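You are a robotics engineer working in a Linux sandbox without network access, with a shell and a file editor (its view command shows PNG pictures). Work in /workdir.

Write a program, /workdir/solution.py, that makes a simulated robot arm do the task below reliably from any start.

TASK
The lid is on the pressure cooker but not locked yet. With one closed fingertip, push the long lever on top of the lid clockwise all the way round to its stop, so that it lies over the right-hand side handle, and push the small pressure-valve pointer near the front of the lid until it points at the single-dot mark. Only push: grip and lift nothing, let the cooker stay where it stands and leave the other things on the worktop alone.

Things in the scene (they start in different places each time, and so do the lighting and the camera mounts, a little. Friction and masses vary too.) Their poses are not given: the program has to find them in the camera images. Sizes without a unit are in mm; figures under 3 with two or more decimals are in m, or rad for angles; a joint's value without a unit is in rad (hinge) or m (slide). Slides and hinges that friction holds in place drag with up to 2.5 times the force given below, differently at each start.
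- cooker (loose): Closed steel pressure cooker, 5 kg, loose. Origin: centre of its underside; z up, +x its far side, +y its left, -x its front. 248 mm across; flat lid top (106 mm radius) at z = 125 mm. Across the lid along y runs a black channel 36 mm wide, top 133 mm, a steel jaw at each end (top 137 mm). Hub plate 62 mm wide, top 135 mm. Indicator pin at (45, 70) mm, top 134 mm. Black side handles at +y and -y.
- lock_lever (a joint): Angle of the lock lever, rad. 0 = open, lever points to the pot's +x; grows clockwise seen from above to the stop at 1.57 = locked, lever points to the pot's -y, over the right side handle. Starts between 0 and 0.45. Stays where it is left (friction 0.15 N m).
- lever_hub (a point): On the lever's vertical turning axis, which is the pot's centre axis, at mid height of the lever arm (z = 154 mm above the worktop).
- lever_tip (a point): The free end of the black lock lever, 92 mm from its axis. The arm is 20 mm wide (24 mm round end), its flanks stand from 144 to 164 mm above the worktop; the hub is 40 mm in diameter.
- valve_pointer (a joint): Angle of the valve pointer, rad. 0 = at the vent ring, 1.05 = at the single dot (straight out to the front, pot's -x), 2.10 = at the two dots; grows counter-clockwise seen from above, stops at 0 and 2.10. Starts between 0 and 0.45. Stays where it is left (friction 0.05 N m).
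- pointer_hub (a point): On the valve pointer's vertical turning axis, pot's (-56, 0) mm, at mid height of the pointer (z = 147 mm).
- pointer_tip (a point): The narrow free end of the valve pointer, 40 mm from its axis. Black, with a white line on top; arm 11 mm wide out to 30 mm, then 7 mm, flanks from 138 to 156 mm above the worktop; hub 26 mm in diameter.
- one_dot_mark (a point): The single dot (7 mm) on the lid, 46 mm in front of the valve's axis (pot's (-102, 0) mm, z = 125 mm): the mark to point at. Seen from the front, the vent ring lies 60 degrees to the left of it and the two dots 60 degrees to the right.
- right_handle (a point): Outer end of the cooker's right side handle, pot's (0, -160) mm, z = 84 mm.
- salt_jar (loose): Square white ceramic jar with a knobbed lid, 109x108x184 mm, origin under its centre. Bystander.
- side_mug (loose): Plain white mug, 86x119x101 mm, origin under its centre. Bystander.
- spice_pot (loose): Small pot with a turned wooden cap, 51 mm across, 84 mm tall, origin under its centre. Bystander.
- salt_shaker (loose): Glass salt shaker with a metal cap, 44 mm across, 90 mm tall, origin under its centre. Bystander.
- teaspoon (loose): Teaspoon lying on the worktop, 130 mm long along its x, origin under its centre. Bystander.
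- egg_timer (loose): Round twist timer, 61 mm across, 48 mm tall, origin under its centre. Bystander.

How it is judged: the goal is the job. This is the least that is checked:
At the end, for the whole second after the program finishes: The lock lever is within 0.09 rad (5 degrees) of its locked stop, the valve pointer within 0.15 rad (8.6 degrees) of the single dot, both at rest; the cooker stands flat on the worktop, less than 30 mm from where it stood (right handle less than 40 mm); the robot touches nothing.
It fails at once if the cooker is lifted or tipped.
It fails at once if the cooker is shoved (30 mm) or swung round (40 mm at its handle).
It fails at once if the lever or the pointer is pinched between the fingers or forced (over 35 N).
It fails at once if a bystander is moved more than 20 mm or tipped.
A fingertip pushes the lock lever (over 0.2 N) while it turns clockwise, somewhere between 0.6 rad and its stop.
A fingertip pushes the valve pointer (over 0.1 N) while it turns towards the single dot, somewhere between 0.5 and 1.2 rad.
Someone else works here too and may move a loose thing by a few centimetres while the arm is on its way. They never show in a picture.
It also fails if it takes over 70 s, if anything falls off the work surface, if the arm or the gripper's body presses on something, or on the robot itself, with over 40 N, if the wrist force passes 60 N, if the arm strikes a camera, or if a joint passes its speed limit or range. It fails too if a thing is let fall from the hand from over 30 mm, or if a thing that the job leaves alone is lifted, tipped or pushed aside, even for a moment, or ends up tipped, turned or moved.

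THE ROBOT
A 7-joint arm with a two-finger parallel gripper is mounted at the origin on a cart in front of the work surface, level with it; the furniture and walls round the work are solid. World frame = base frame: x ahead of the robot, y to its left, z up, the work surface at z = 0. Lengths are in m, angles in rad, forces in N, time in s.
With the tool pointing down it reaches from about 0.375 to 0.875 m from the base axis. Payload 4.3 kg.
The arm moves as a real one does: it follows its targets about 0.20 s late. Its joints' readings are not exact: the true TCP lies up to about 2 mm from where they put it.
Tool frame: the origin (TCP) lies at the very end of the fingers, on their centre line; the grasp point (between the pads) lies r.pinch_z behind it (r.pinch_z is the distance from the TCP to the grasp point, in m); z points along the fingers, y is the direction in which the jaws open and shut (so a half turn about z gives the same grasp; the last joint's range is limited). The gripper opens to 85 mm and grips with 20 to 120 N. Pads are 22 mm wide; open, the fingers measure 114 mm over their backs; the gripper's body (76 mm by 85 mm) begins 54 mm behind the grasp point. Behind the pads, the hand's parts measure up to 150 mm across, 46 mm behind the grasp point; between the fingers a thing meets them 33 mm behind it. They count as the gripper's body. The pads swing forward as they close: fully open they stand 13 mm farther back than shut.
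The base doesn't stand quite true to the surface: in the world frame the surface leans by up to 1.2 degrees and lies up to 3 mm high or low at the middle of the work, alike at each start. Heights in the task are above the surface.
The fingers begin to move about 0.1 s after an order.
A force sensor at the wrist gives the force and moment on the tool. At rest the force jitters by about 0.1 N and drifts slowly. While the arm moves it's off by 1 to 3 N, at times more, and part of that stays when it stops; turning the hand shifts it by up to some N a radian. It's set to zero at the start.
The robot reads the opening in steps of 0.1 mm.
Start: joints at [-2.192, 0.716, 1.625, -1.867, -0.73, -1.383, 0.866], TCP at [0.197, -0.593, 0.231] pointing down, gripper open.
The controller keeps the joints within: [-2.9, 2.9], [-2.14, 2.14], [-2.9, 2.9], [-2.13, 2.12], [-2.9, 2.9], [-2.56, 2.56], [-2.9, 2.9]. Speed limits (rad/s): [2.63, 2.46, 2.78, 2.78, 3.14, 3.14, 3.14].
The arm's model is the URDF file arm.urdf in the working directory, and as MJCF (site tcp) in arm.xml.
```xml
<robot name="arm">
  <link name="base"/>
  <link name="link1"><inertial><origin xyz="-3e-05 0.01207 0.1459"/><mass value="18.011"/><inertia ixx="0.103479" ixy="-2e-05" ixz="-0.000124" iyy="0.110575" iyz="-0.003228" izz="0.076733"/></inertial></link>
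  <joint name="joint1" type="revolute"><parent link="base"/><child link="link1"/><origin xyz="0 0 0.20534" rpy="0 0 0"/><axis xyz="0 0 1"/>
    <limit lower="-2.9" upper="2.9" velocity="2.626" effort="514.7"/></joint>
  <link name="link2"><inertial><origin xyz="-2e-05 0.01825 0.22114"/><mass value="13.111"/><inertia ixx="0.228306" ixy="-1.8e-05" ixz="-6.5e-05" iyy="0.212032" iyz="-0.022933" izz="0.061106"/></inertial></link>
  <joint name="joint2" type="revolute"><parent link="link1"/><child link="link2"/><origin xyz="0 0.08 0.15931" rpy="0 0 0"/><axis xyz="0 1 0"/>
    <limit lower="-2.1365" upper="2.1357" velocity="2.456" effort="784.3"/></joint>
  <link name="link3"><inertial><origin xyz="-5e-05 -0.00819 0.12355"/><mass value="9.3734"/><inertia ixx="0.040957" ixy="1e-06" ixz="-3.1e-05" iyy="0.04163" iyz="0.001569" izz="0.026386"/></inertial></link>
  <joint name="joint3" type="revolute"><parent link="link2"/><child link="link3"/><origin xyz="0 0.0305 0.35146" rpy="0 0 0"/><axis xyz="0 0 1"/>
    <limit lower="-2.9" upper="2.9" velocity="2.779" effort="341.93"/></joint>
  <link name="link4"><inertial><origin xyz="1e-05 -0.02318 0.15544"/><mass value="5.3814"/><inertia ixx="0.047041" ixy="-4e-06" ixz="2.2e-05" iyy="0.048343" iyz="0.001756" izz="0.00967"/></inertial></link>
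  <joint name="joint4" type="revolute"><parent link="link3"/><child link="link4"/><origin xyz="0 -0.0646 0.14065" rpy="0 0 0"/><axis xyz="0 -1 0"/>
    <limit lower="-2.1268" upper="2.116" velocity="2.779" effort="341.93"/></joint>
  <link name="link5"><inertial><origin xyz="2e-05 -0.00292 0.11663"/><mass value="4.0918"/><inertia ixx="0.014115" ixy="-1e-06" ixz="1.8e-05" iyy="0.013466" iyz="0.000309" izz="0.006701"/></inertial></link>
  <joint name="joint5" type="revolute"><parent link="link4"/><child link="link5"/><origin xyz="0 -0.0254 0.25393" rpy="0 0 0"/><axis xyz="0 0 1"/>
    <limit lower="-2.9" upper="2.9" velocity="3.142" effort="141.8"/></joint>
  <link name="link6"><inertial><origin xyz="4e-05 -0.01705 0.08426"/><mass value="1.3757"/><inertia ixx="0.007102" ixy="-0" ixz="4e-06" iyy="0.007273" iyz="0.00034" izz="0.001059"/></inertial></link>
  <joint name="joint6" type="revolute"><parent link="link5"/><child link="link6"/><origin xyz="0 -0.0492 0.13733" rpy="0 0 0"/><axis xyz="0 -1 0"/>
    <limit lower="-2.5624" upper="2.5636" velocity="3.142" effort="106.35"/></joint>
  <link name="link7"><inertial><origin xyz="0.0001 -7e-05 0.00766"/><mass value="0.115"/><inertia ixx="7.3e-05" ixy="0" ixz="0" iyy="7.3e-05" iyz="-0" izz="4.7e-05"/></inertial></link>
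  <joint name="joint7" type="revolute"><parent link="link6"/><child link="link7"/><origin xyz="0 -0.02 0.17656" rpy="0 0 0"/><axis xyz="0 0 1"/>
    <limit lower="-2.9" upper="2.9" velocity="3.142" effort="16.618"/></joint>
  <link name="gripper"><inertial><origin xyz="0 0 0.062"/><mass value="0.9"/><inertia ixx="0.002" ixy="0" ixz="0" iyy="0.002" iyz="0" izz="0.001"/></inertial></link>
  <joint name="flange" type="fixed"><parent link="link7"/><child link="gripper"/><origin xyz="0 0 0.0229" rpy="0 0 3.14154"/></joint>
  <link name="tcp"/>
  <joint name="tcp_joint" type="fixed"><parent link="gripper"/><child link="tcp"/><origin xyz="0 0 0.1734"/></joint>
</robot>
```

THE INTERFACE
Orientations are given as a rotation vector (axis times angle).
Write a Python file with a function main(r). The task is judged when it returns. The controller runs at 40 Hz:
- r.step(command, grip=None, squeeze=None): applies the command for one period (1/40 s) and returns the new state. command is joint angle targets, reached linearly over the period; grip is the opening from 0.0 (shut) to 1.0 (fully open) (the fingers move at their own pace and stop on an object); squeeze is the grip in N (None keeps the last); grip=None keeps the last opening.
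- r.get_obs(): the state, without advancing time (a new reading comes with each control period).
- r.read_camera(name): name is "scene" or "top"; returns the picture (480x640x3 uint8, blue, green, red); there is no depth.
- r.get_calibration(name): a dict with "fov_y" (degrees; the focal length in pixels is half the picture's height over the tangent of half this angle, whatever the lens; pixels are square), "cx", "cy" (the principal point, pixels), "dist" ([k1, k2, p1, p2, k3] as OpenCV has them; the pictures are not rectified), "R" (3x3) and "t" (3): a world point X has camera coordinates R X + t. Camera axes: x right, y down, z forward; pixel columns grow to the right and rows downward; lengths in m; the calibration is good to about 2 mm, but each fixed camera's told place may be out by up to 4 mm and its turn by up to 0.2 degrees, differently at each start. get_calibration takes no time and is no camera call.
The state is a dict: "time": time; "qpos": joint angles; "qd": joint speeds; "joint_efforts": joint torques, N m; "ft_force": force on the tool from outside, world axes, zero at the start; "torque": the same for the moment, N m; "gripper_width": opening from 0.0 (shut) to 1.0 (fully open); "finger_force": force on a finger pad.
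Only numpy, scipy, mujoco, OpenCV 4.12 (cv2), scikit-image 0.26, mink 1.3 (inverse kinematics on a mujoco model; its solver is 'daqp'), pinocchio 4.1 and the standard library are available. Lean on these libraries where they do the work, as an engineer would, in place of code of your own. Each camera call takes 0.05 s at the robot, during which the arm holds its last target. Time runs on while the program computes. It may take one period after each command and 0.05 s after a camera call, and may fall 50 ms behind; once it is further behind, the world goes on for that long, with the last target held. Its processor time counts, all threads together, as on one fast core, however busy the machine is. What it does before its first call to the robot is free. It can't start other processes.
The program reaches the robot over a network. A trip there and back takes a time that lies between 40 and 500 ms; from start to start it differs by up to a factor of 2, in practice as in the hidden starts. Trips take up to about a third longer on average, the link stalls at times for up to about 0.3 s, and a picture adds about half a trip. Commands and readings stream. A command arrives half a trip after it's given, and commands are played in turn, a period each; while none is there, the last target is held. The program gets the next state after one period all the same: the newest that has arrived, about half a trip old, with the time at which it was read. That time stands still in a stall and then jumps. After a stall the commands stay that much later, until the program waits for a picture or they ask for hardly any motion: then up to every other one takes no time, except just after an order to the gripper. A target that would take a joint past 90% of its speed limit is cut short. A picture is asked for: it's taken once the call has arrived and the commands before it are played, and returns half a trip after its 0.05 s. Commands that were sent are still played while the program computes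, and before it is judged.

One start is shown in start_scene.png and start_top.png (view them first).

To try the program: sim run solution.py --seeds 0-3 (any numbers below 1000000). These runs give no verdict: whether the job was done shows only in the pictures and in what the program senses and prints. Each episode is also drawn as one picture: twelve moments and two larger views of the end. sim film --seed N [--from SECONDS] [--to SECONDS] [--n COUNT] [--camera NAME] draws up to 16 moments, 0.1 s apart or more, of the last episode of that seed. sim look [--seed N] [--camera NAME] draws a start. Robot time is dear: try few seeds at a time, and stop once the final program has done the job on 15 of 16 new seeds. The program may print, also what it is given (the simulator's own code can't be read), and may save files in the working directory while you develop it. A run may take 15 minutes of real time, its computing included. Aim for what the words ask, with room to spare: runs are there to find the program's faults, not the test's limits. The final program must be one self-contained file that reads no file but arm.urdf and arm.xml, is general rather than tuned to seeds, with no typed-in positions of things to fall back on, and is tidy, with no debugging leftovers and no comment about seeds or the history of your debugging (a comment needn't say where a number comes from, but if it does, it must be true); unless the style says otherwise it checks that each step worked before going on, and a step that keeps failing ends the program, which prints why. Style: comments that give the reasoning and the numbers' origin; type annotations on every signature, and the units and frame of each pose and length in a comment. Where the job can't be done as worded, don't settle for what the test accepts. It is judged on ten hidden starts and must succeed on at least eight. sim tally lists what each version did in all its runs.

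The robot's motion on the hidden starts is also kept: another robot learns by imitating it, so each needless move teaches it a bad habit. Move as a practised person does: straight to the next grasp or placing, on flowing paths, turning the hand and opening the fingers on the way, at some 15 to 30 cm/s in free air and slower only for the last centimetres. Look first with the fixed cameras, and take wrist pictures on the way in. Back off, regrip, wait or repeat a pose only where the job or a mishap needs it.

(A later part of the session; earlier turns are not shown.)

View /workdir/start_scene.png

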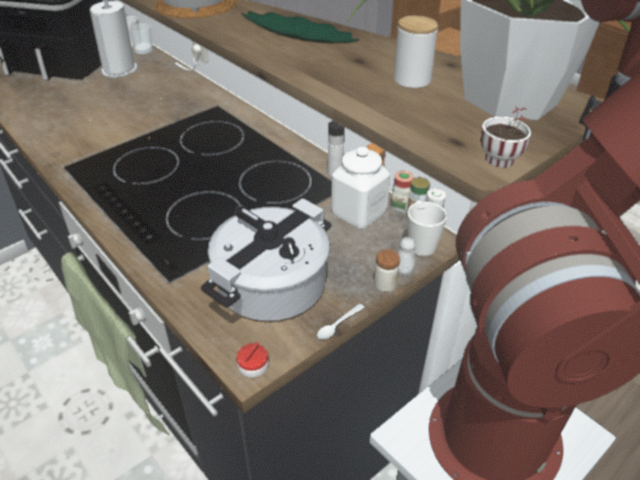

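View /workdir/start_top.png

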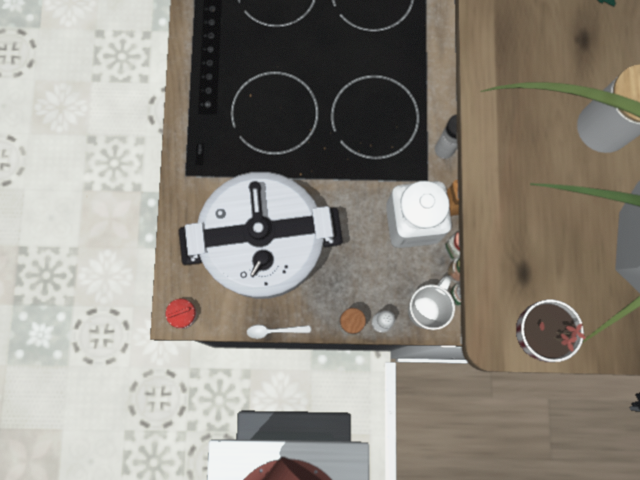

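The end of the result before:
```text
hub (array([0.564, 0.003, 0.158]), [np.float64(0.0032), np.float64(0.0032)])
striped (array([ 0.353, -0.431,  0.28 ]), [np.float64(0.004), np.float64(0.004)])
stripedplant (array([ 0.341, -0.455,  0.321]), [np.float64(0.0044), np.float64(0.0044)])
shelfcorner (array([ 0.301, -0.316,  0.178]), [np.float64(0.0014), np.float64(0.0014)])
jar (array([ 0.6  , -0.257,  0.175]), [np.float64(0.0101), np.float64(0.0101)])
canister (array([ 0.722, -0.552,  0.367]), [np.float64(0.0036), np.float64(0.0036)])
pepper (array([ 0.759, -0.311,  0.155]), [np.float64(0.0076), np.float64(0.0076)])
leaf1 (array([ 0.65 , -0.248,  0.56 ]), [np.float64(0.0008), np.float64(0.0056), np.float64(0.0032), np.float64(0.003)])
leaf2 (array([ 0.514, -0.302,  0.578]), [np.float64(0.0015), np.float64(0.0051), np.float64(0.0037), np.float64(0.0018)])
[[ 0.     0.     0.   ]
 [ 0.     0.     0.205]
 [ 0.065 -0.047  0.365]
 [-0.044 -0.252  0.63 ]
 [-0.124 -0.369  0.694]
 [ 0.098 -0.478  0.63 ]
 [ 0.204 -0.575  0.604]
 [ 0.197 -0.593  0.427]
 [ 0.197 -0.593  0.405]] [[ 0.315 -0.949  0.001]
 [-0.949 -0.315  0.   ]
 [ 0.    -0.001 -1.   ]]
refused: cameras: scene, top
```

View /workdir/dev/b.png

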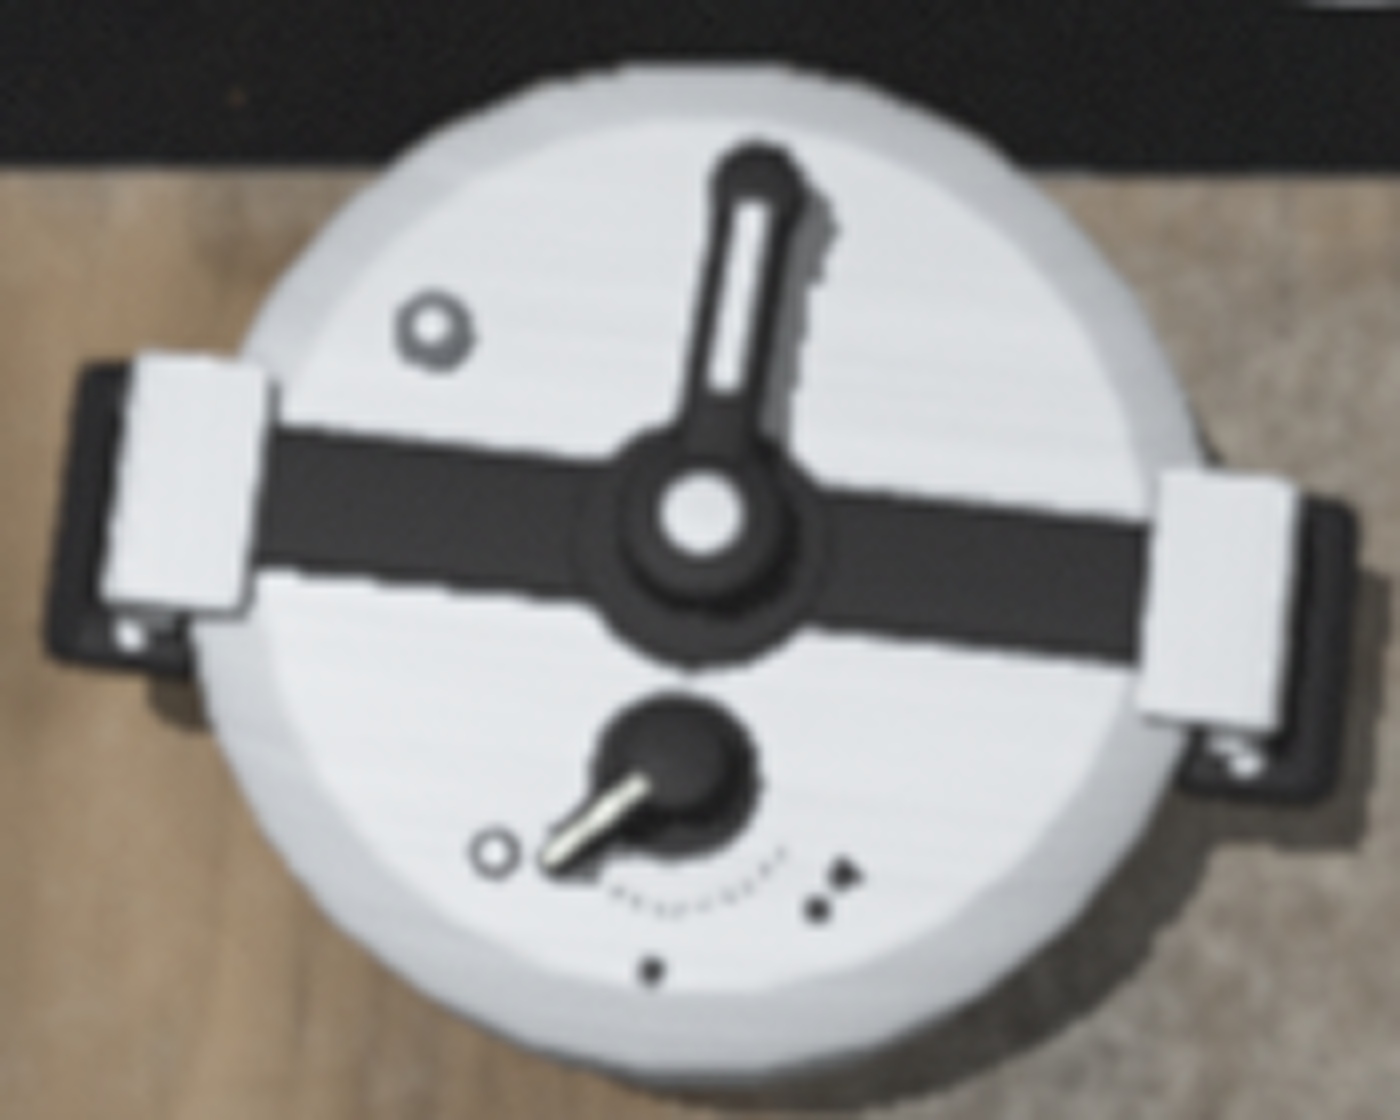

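```bash
cd /workdir; cat > dev/rect.py <<'E'
exec(open('dev/tri.py').read().split("d=D[0]")[0])
def proj(c,X): return cv2.projectPoints(X.reshape(-1,3),cv2.Rodrigues(c['R'])[0],c['t'],K(c),c['dist'])[0].reshape(X.shape[:-1]+(2,)).astype(np.float32)
def onp(c,uv,z):
    o,d=ray(c,uv);return o+d*(z-o[2])/d[2]
d=D[0];c=d['top_cal']
px=lambda u,v:(220+(u+.5)/8-.5,160+(v+.5)/8-.5)
A=[onp(c,px(*p),.133) for p in [(280,427),(258,568),(1148,521),(1138,663)]]
ctr=np.mean(A,0);yv=(A[0]+A[1]-A[2]-A[3]);yaw=np.arctan2(yv[1],yv[0])-np.pi/2;print(ctr,yaw)
Rz=np.array([[np.cos(yaw),-np.sin(yaw),0],[np.sin(yaw),np.cos(yaw),0],[0,0,1]])
def loc(p,z):
    X=onp(c,px(*p),z);return ((Rz.T@(X-[ctr[0],ctr[1],0]))*1000).round(1)
for n,p,z in [('ch',(280,427),.133),('ch',(258,568),.133),('jaw',(138,353),.137),('jaw',(272,367),.137),('jaw',(103,598),.137),('jaw',(245,610),.137),('jaw',(1163,468),.137),('jaw',(1278,727),.137),('dot',(651,970),.125),('ring',(494,853),.125),('ringedge',(470,853),.125),('d2',(817,909),.125),('d2',(843,875),.125),('pin',(432,325),.134),('cap',(701,513),.168),('capedge',(744,513),.168),('inl',(738,202),.165),('inl',(769,205),.165),('inl',(709,390),.165),('inl',(739,393),.165),('tip',(762,141),.164),('line',(645,778),.157),('line',(546,863),.157),('skirt',(760,776),.128),('skirt',(592,776),.128),('rim',(720,62),.11),('rim',(690,1078),.11),('flat',(690,992),.125),('flat',(715,117),.125)]: print(n,loc(p,z))
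cv2.imwrite('dev/b.png',np.vstack([np.hstack([cv2.resize(D[i]['scene'][160:290,205:355],None,fx=5,fy=5,interpolation=cv2.INTER_CUBIC) for i in (0,1)]),np.hstack([cv2.resize(D[i]['top'][290:390,540:640],(375,375),interpolation=cv2.INTER_CUBIC) for i in range(4)])]))
E
python dev/rect.py
```

View /workdir/dev/b.png

```text
[0.56538588 0.00447383 0.133     ] -0.10346755134073371
ch [ 17.3 103.8 133. ]
ch [-17.3 104.7 133. ]
jaw [ 30.6 139.1 137. ]
jaw [ 30.7 107.1 137. ]
jaw [-29.4 139.6 137. ]
jaw [-28.6 106.1 137. ]
jaw [  29.6 -105.9  137. ]
jaw [ -29.8 -138.6  137. ]
dot [-101.5    1.8  125. ]
ring [-77.9  41.7 125. ]
ringedge [-78.5  47.3 125. ]
d2 [-82.8 -35.4 125. ]
d2 [-74.1 -40.7 125. ]
pin [ 46.   70.7 134. ]
cap [ -0.8   1.3 168. ]
capedge [  0.3  -8.6 168. ]
inl [ 75.2   0.9 165. ]
inl [ 75.3  -6.4 165. ]
inl [ 29.4   2.7 165. ]
inl [ 29.4  -4.3 165. ]
tip [ 90.9  -3.1 164. ]
line [-62.    7.5 157. ]
line [-84.3  28.  157. ]
skirt [-53.2 -18.7 128. ]
skirt [-57.5  20.7 128. ]
rim [126.6  10.1 110. ]
rim [-124.    -9.9  110. ]
flat [-105.7   -7.8  125. ]
flat [107.8   9.4 125. ]
```

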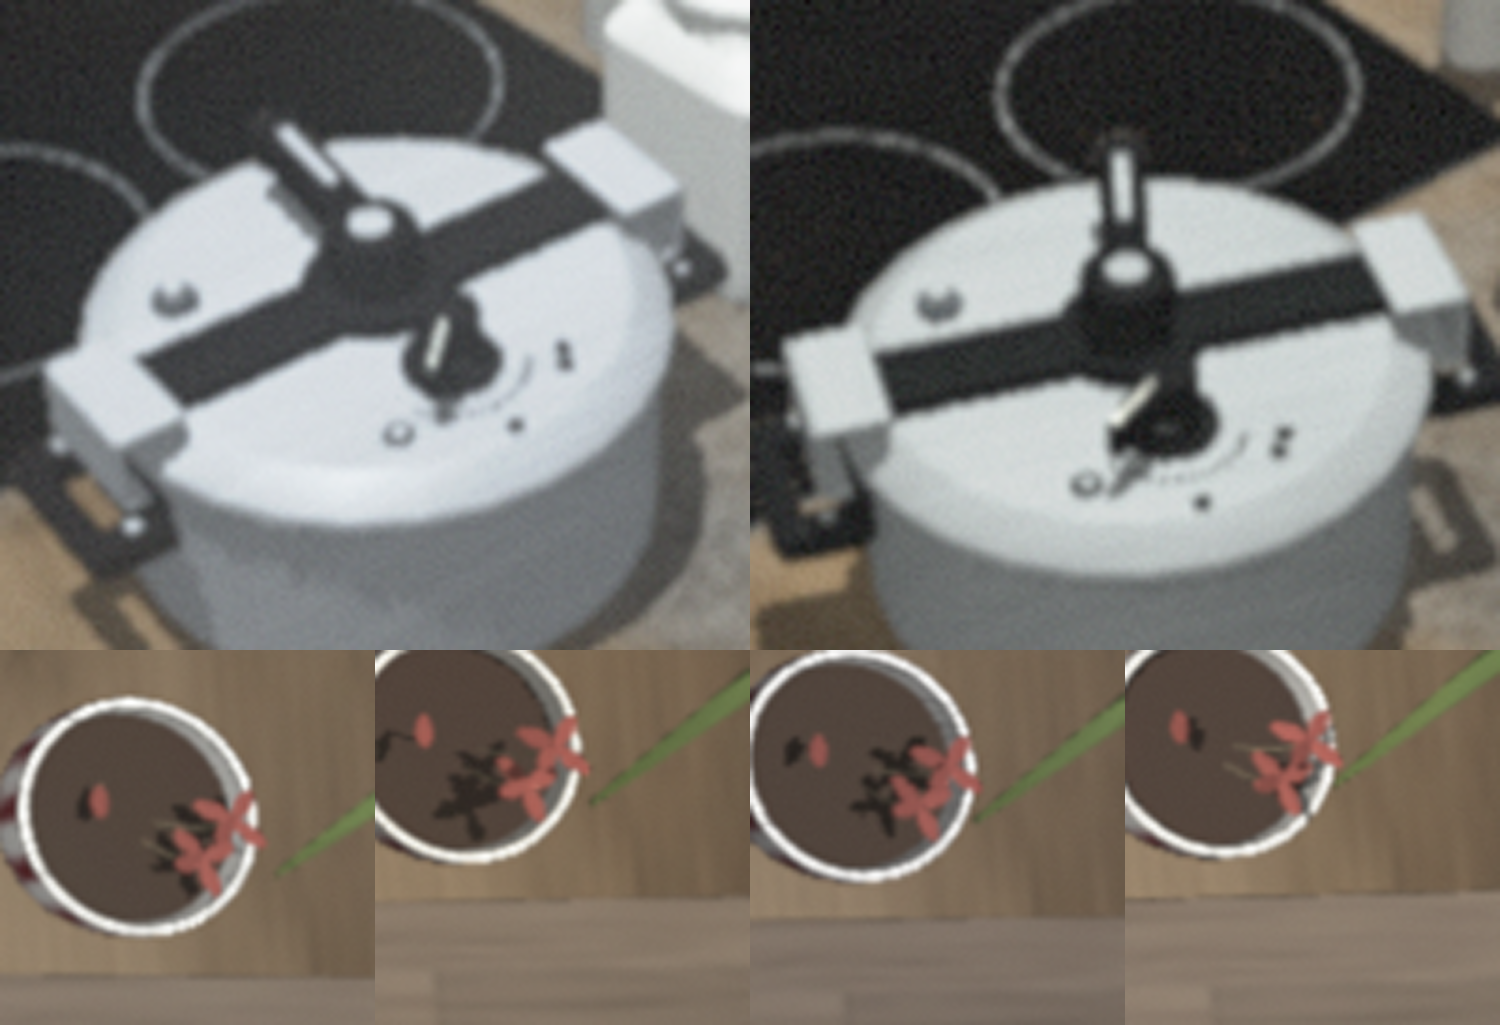

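```bash
cd /workdir; cat > dev/vis.py <<'E'
import numpy as np, cv2, pickle, glob, time
from scipy.optimize import least_squares
cv2.setNumThreads(1)
class Cam:
    def __init__(s,c):
        s.R,s.t=c['R'],c['t'];s.f=240/np.tan(np.radians(c['fov_y'])/2);s.c=np.array([c['cx'],c['cy']]);s.k=c['dist'][0]
    def project(s,X):
        P=X@s.R.T+s.t;p=P[...,:2]/P[...,2:];return s.f*p*(1+s.k*(p**2).sum(-1,keepdims=True))+s.c
def rz(a): return np.array([[np.cos(a),-np.sin(a),0],[np.sin(a),np.cos(a),0],[0,0,1]])
def disc(x,y,r,z0,z1,n=20):
    a=np.linspace(0,2*np.pi,n,endpoint=False);return np.array([(x+r*np.cos(t),y+r*np.sin(t),z) for z in {z0,z1} for t in a])/1000
def box(x0,x1,y0,y1,z0,z1): return np.array([(x,y,z) for x in(x0,x1) for y in(y0,y1) for z in {z0,z1}])/1000
G=dict(jaw=106,hubz=168,capr=10,capz=169,i0=29,i1=75,iw=3.5,iz=164.5,sk=20,skz=130,vz=158,l0=9,l1=39,lw=2,lz=156.5,ringr=5.5,ringi=3.2,d2=6,pinr=9,blur=0.8,tx=0,ty=0)
def shapes(g):
    c,s=np.cos(np.pi/3),np.sin(np.pi/3);rx,ry=-56-46*c,46*s
    return [('p',0,disc(-102,0,3.5,125,125)),('p',0,disc(rx,ry,g['ringr'],125,125)),('p',1,disc(rx,ry,g['ringi'],125,125)),
     ('p',0,disc(rx+g['d2']*s,-ry-g['d2']*c,3.5,125,125)),('p',0,disc(rx-g['d2']*s,-ry+g['d2']*c,3.5,125,125)),
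     ('p',.4,disc(45,70,g['pinr'],125,128)),('p',.9,disc(45,70,4.5,134,134)),
     ('p',0,box(-18,18,-g['jaw'],g['jaw'],125,133)),('p',1,box(-30,30,g['jaw'],139,125,137)),('p',1,box(-30,30,-139,-g['jaw'],133,137)),
     ('p',0,disc(0,0,31,125,135)),('l',0,box(0,80,-10,10,144,164)),('l',0,disc(80,0,12,144,164)),('p',0,disc(0,0,20,135,g['hubz'])),
     ('l',1,box(g['i0'],g['i1'],-g['iw'],g['iw'],g['iz'],g['iz'])),('p',1,disc(0,0,g['capr'],g['capz'],g['capz'])),
     ('v',0,disc(0,0,g['sk'],125,g['skz'])),('v',0,disc(0,0,13,130,g['vz'])),('v',0,box(0,30,-5.5,5.5,138,156)),('v',0,box(30,40,-3.5,3.5,138,156)),
     ('v',1,box(g['l0'],g['l1'],-g['lw'],g['lw'],g['lz'],g['lz']))]
def place(p,part,X,g):
    if part=='l': X=X@rz(-p[3]).T
    if part=='v': X=X@rz(2*np.pi/3+p[4]).T+[-.056,0,0]
    X=X@rz(p[2]).T
    X=X@cv2.Rodrigues(np.array([g['tx'],g['ty'],0.])/100)[0].T
    return X+[p[0],p[1],0]
S=4
def render(cam,p,sh,g,o,size):
    im=np.full((size[1]*S,size[0]*S),255,np.uint8)
    for part,v,X in sh:
        uv=((cam.project(place(p,part,X,g))-o+.5)*S-.5)*16
        cv2.fillConvexPoly(im,cv2.convexHull(np.round(uv).astype(np.int32)),int(v*255),shift=4)
    return cv2.GaussianBlur(cv2.resize(im,size,interpolation=cv2.INTER_AREA).astype(np.float32)/255,(0,0),g['blur'])
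def mask(cam,p,g,o,size):
    im=np.zeros(size[::-1],np.uint8)
    for part,X in [('p',disc(0,0,110,124,124,40)),('p',box(-24,24,-120,120,137,137)),('l',box(0,84,-8,8,164,164))]:
        cv2.fillConvexPoly(im,cv2.convexHull(np.round(cam.project(place(p,part,X,g))-o).astype(np.int32)),1)
    return im>0
def setup(cam,img,p,g):
    uv=cam.project(place(p,'p',disc(0,0,130,120,165),g));o=np.floor(uv.min(0)).astype(int);e=np.ceil(uv.max(0)).astype(int);size=tuple(e-o)
    I=cv2.cvtColor(img,cv2.COLOR_BGR2GRAY)[o[1]:e[1],o[0]:e[0]].astype(np.float32);m=mask(cam,p,g,o,size)
    lo,hi=np.percentile(I[m],[12,70]);return o,size,(I-lo)/(hi-lo),m
def gn(f,x,st,it=8,sc=.2):
    x=np.array(x,float)
    for _ in range(it):
        r=f(x);J=np.stack([(f(x+np.eye(len(x))[i]*st[i])-f(x-np.eye(len(x))[i]*st[i]))/2 for i in range(len(x))],1)
        w=1/(1+(r/sc)**2);x-=np.linalg.solve(J.T@(J*w[:,None])+1e-3*np.eye(len(x)),J.T@(w*r))*st
    return x
def coarse(cam,img):
    xs=np.arange(.25,.95,.004);ys=np.arange(-.4,.4,.004);X=np.stack(list(np.meshgrid(xs,ys,indexing='ij'))+[np.full((len(xs),len(ys)),.133)],-1)
    I=cv2.remap(cv2.GaussianBlur(cv2.cvtColor(img,cv2.COLOR_BGR2GRAY),(0,0),1),cam.project(X).astype(np.float32),None,cv2.INTER_LINEAR).astype(np.float32)
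    a=np.arange(-28,29)*4.;gx,gy=np.meshgrid(a,a,indexing='ij');m=(np.hypot(gx,gy)<112).astype(np.float32);best=(-1,)
    for yaw in np.arange(-.8,.8,.05):
        x=gx*np.cos(yaw)+gy*np.sin(yaw);y=-gx*np.sin(yaw)+gy*np.cos(yaw)
        T=1-((abs(x)<18)|(np.hypot(x,y)<31)|(np.hypot(x+56,y)<20)).astype(np.float32)
        s=cv2.matchTemplate(I,T,cv2.TM_CCOEFF_NORMED,mask=m);s[~np.isfinite(s)]=0;i,j=np.unravel_index(s.argmax(),s.shape)
        best=max(best,(s[i,j],xs[i+28],ys[j+28],yaw))
    return best
if __name__=='__main__':
    D=[pickle.load(open(f,'rb')) for f in sorted(glob.glob('dev/g_*.pkl'))]
    V=[];P=[];sh=shapes(G);st=np.array([.0007,.0007,.01,.015,.03])
    for d in D:
        b=coarse(Cam(d['top_cal']),d['top']);p=np.r_[b[1:],.22,.22];print(b)
        for n in('top','scene'):
            cam=Cam(d[n+'_cal'])
            for k in range(3):
                o,size,I,m=setup(cam,d[n],p,G)
                p=gn(lambda x:(render(cam,x,sh,G,o,size)-I)[m],p,st*(3,2,1)[k],6,(1,.4,.2)[k])
            print(n,p.round(4));V.append((cam,o,size,I,m));P.append(p.copy())
    keys=list(G);gs=np.array([.1 if k=='blur' else .6 for k in keys])
    for rnd in range(6):
        def f(x):
            g=dict(zip(keys,x));sh=shapes(g);return np.concatenate([(render(c,p,sh,g,o,s)-I)[m] for (c,o,s,I,m),p in zip(V,P)])
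        G=dict(zip(keys,gn(f,list(G.values()),gs,2)));sh=shapes(G)
        P=[gn(lambda x:(render(c,x,sh,G,o,s)-I)[m],p,st,3) for (c,o,s,I,m),p in zip(V,P)]
    print({k:round(float(v),2) for k,v in G.items()});print(np.round(P,4))
    rows=[]
    for (c,o,s,I,m),p in list(zip(V,P))[:4]:
        M=render(c,p,sh,G,o,s);rows.append(cv2.resize(np.hstack([I*.7+.15,M*.7+.15,(I-M)*m+.5]),(1400,420),interpolation=cv2.INTER_CUBIC))
    cv2.imwrite('dev/b.png',np.clip(np.vstack(rows)*255,0,255))
E
time OMP_NUM_THREADS=1 python dev/vis.py
cat >> dev/tri.py <<'E'
print('leaf3',tri([ray(D[i]['top_cal'],p) for i,p in enumerate([(613.6,350),(597.6,331),(600.5,335.5),(596.5,326)])]))
E
python dev/tri.py | tail -1; python dev/vis.py >/dev/null
```

View /workdir/dev/b.png

```text
(np.float32(0.85348684), np.float64(0.5660000000000003), np.float64(0.004000000000000337), np.float64(-0.09999999999999942))
top [ 0.5661  0.0054 -0.1092  0.0553  0.2979]
scene [ 0.5568  0.0051 -0.1094  0.0708  0.2959]
(np.float32(0.8464854), np.float64(0.5660000000000003), np.float64(0.060000000000000386), np.float64(-0.34999999999999964))
top [ 0.5665  0.0602 -0.3668  0.2468  0.2389]
scene [ 0.569   0.0578 -0.3742  0.2309  0.286 ]
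(np.float32(0.82101506), np.float64(0.5780000000000003), np.float64(0.004000000000000337), np.float64(-0.14999999999999947))
top [ 0.5791  0.0036 -0.156   0.3464  0.3332]
scene [ 0.5835  0.0046 -0.1621  0.3326  0.348 ]
(np.float32(0.8025004), np.float64(0.5420000000000003), np.float64(0.016000000000000347), np.float64(-0.34999999999999964))
top [ 0.5421  0.0182 -0.3237  0.2865  0.3442]
scene [ 0.5337  0.0234 -0.3363  0.2504  0.3481]
{'jaw': 106.03, 'hubz': 158.3, 'capr': 9.2, 'capz': 162.45, 'i0': 28.77, 'i1': 73.86, 'iw': 3.41, 'iz': 166.69, 'sk': 20.31, 'skz': 126.95, 'vz': 150.76, 'l0': 10.33, 'l1': 42.32, 'lw': 2.25, 'lz': 157.94, 'ringr': 5.57, 'ringi': 3.63, 'd2': 5.28, 'pinr': 9.87, 'blur': 0.82, 'tx': 0.08, 'ty': 0.18}
[[ 0.5661  0.0056 -0.1086  0.0579  0.3097]
 [ 0.5572  0.0048 -0.1067  0.0466  0.3054]
 [ 0.5664  0.0602 -0.3681  0.2503  0.2535]
 [ 0.5691  0.0577 -0.3733  0.2317  0.2947]
 [ 0.5789  0.0037 -0.1578  0.3453  0.3398]
 [ 0.5837  0.0045 -0.1603  0.3264  0.3601]
 [ 0.542   0.0185 -0.3219  0.2937  0.3539]
 [ 0.5343  0.0233 -0.3303  0.2624  0.3762]]
leaf3 (array([ 0.315, -0.364,  0.564]), [np.float64(0.001), np.float64(0.0052), np.float64(0.0036), np.float64(0.0017)])
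[ WARN:0@10.144] global loadsave.cpp:1063 imwrite_ Unsupported depth image for selected encoder is fallbacked to CV_8U.

real	0m10.442s
user	0m10.198s
sys	0m0.160s
[ WARN:0@10.105] global loadsave.cpp:1063 imwrite_ Unsupported depth image for selected encoder is fallbacked to CV_8U.
```

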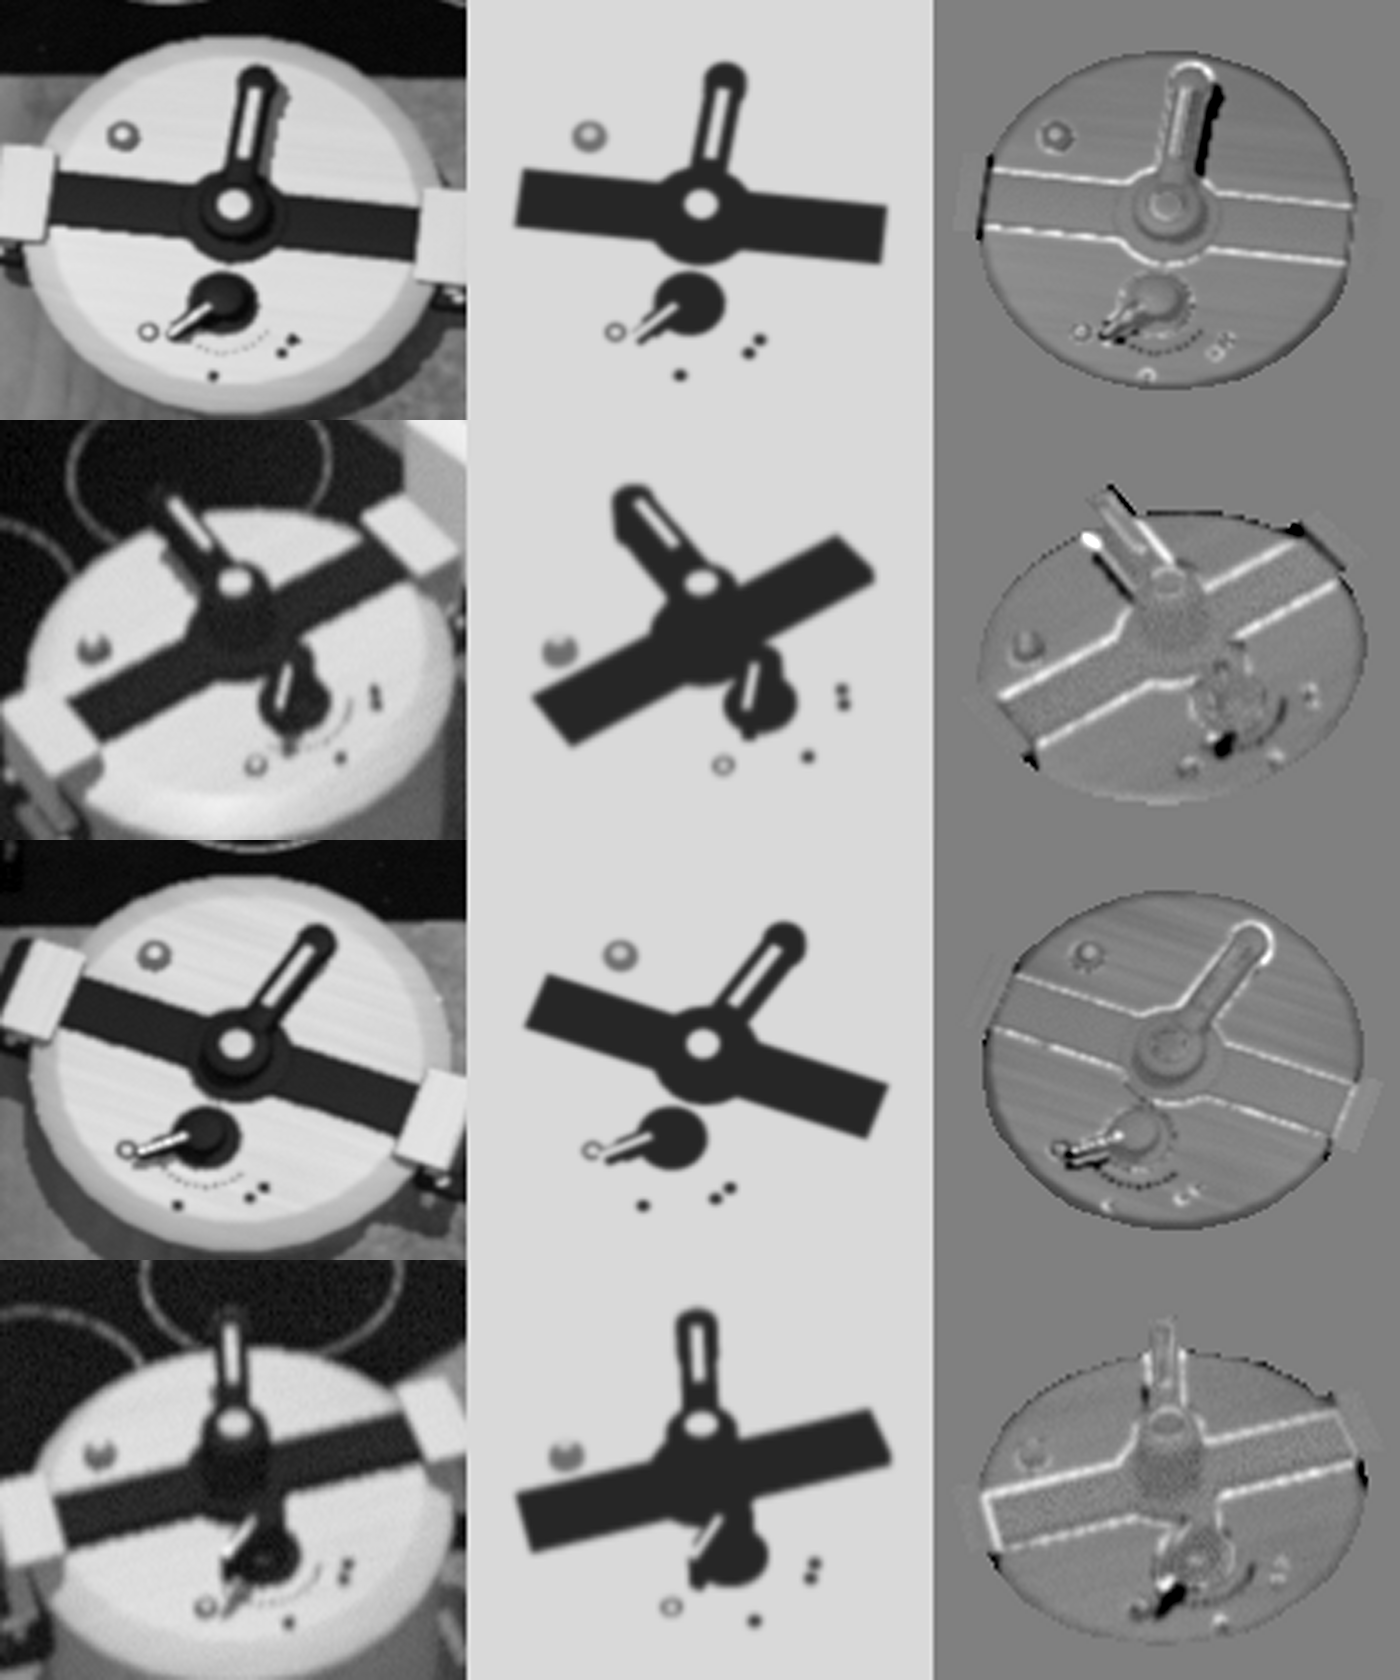

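```bash
cd /workdir; cat > dev/mk.py <<'E'
import sys
v=open('dev/vis.py').read().split("if __name__")[0]
open('dev/exp1.py','w').write(v+open('dev/exp1_body.py').read())
E
cat > dev/exp1_body.py <<'E'
import mujoco, mink
from scipy.spatial.transform import Rotation as Rot
Q0=np.array([-2.192, 0.716, 1.625, -1.867, -0.73, -1.383, 0.866])
class Arm:
    def __init__(s,r):
        s.r=r;s.m=mujoco.MjModel.from_xml_path('arm.xml');s.c=mink.Configuration(s.m);s.d=mujoco.MjData(s.m)
        s.task=mink.FrameTask('tcp','site',1.,.5);s.post=mink.PostureTask(s.m,[0,.003,.02,.003,.003,.003,0]);s.log=[]
        q=r.get_obs()['qpos'];s.c.update(q);s.post.set_target(q);s.pose=s.fk(q);s.pose[3]%=np.pi*2
    def fk(s,q):
        s.d.qpos[:]=q;mujoco.mj_kinematics(s.m,s.d);R=s.d.site_xmat.reshape(3,3);return np.r_[s.d.site_xpos[0],np.arctan2(-R[1,1],-R[0,1])]
    def step(s,p):
        y=-np.array([np.cos(p[3]),np.sin(p[3]),0]);z=np.array([0,0,-1.]);R=np.c_[np.cross(y,z),y,z]
        s.task.set_target(mink.SE3.from_rotation_and_translation(mink.SO3.from_matrix(R),p[:3]))
        for _ in range(2): s.c.integrate_inplace(mink.solve_ik(s.c,[s.task,s.post],.025,'daqp',1e-6),.025)
        s.pose=p.copy();o=s.r.step(s.c.q,grip=0.,squeeze=60);s.o=o
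        s.log.append(np.r_[o['time'],p,s.fk(o['qpos']),o['ft_force'],o['torque'],o['finger_force'],o['gripper_width'],s.c.q]);return o
    def go(s,f,T):
        n=int(T*40)
        for i in range(1,n+1):
            u=i/n;s.step(f(u*u*(3-2*u)))
    def hold(s,T):
        for _ in range(int(T*40)): s.step(s.pose)
def bez(*P):
    from math import comb
    n=len(P)-1;return lambda u:sum(comb(n,i)*u**i*(1-u)**(n-i)*np.array(p) for i,p in enumerate(P))
def main(r):
    a=Arm(r);looks=[];cal={n:r.get_calibration(n) for n in('top','scene')}
    def snap():
        looks.append({n:r.read_camera(n) for n in cal});looks[-1]['q']=r.get_obs()['qpos'];looks[-1]['t']=r.get_obs()['time']
    snap();sh=shapes(G);st=np.array([.0007,.0007,.01,.015,.03])
    b=coarse(Cam(cal['top']),looks[0]['top']);p=np.r_[b[1:],.22,.22];P=[]
    for n in cal:
        cam=Cam(cal[n])
        for k in range(3):
            o,size,I,m=setup(cam,looks[0][n],p,G)
            p=gn(lambda x:(render(cam,x,sh,G,o,size)-I)[m],p,st*(3,2,1)[k],4,(1,.4,.2)[k])
        P.append(p.copy())
    print(np.round(P,4));p=P[0].copy();p[:2]=.65*P[0][:2]+.35*P[1][:2]
    def lev(th,gap,z):
        an=p[2]-th;return np.r_[(rz(an)@[.076,.012+.007+gap,0])[:2]+p[:2],z,an+np.pi/2]
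    def poi(th,gap,z):
        an=p[2]+2*np.pi/3+th;return np.r_[(rz(an)@[.031,-(.0055+.007+gap),0]+rz(p[2])@[-.056,0,0])[:2]+p[:2],z,an-np.pi/2]
    h=lev(p[3],.013,.19);s0=a.pose.copy()
    a.go(bez(s0,[.18,-.25,.32,s0[3]+.4],[.30,-.05,.32,h[3]-.3],h),4.5);a.hold(.5);snap()
    a.go(bez(h,lev(p[3],.013,.148)),1);a.hold(.4);snap()
    a.go(lambda u:lev(p[3]-.17+u*(1.40-p[3]+.17),0,.148),3.5);a.hold(.5);snap()
    f0=a.o['ft_force'];th=1.40
    while th<1.75:
        th+=.008/40/.076;o=a.step(lev(th,0,.148))
        if np.linalg.norm(o['ft_force'][:2]-f0[:2])>6:break
    print('stop',th)
    h=poi(p[4],.012,.185)
    a.go(bez(a.pose,lev(th,.01,.148)),.4)
    a.go(bez(a.pose,lev(th,.01,.23),h+[0,0,.03,0],h),1.6);a.hold(.5);snap()
    a.go(bez(h,poi(p[4],.012,.142)),1);a.hold(.4);snap()
    a.go(lambda u:poi(p[4]-.38+u*(1.05-p[4]+.38),0,.142),3.);a.hold(.5);snap()
    a.go(bez(a.pose,poi(1.05,.01,.142),poi(1.05,.01,.2),poi(1.05,.01,.24)+[.06,0,0,0]),1.5);a.hold(.4);snap()
    pickle.dump(dict(looks=looks,cal=cal,log=np.array(a.log),P=P),open('/workdir/dev/e_%d.pkl'%int(P[0][0]*1e4),'wb'))
E
python dev/mk.py; cat > dev/dry.py <<'E'
import sys,pickle,numpy as np,importlib.util,glob
sp=importlib.util.spec_from_file_location('m',sys.argv[1]);m=importlib.util.module_from_spec(sp);sp.loader.exec_module(m)
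d=pickle.load(open(sorted(glob.glob('dev/g_*.pkl'))[1],'rb'))
class R:
    q=np.array([-2.192, 0.716, 1.625, -1.867, -0.73, -1.383, 0.866]);t=0;L=[]
    def get_obs(s):return dict(time=s.t,qpos=s.q,qd=s.q*0,ft_force=np.zeros(3),torque=np.zeros(3),finger_force=0,gripper_width=0)
    def step(s,q,grip=None,squeeze=None):s.q=np.array(q);s.t+=.025;s.L.append(s.q);return s.get_obs()
    def read_camera(s,n):return d[n]
    def get_calibration(s,n):return d[n+'_cal']
r=R();m.main(r);L=np.array(r.L);print(L[::30].round(2));print(abs(np.diff(L,axis=0)).max(0)*40)
E
python dev/dry.py dev/exp1.py; rm dev/e_*.pkl
```

```text
[[ 0.5665  0.0602 -0.3666  0.2473  0.2384]
 [ 0.569   0.0578 -0.374   0.231   0.2852]]
stop 1.7526315789473546
[[-2.19  0.72  1.62 -1.87 -0.73 -1.38  0.87]
 [-2.28  0.44  1.63 -2.03 -0.48 -1.18  0.72]
 [-1.67 -0.03  0.84 -2.13  0.03 -1.04  0.17]
 [-0.67 -0.06  0.26 -2.13  0.02 -1.08  0.47]
 [-0.77  0.04  0.87 -2.13 -0.03 -1.    0.91]
 [-0.97  0.62  1.63 -2.02 -0.66 -1.24  1.59]
 [-0.83  0.86  1.62 -1.85 -0.87 -1.43  1.59]
 [-0.83  0.87  1.62 -1.86 -0.88 -1.42  1.6 ]
 [-0.83  0.95  1.62 -1.89 -0.96 -1.42  1.65]
 [-0.83  0.94  1.62 -1.91 -0.95 -1.41  1.52]
 [-0.88  0.92  1.62 -1.93 -0.94 -1.39  1.78]
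 [-0.94  0.87  1.62 -2.   -0.91 -1.34  2.17]
 [-1.    0.81  1.62 -2.08 -0.86 -1.27  2.55]
 [-1.02  0.77  1.63 -2.12 -0.83 -1.22  2.75]
 [-1.02  0.77  1.63 -2.13 -0.83 -1.22  2.77]
 [-0.99  0.68  1.53 -2.13 -0.77 -1.13  2.79]
 [-0.95  0.61  1.44 -2.13 -0.72 -1.05  2.8 ]
 [-0.91  0.56  1.35 -2.13 -0.66 -1.    2.83]
 [-0.86  0.52  1.28 -2.13 -0.62 -0.95  2.86]
 [-0.9   0.54  1.33 -2.12 -0.64 -0.98  2.9 ]
 [-0.94  0.5   1.63 -2.13 -0.56 -1.12  2.52]
 [-0.72  0.46  1.43 -2.13 -0.55 -1.02  2.18]
 [-0.68  0.46  1.37 -2.13 -0.55 -0.99  2.16]
 [-0.54  0.49  1.16 -2.13 -0.58 -0.9   2.13]
 [-0.54  0.48  1.14 -2.13 -0.57 -0.89  2.44]
 [-0.46  0.44  1.03 -2.13 -0.51 -0.85  2.06]
 [-0.36  0.41  0.88 -2.13 -0.43 -0.8   1.53]
 [-0.3   0.39  0.79 -2.13 -0.39 -0.78  1.15]
 [-0.3   0.38  0.78 -2.13 -0.38 -0.78  1.09]
 [-0.41  0.36  0.95 -2.13 -0.39 -0.84  1.14]
 [-0.85  0.51  1.63 -2.03 -0.55 -1.2   1.37]]
[ 1.82811483  1.54147603  2.21474233  0.45472084  1.6415354   1.17448276
 14.64258559]
```

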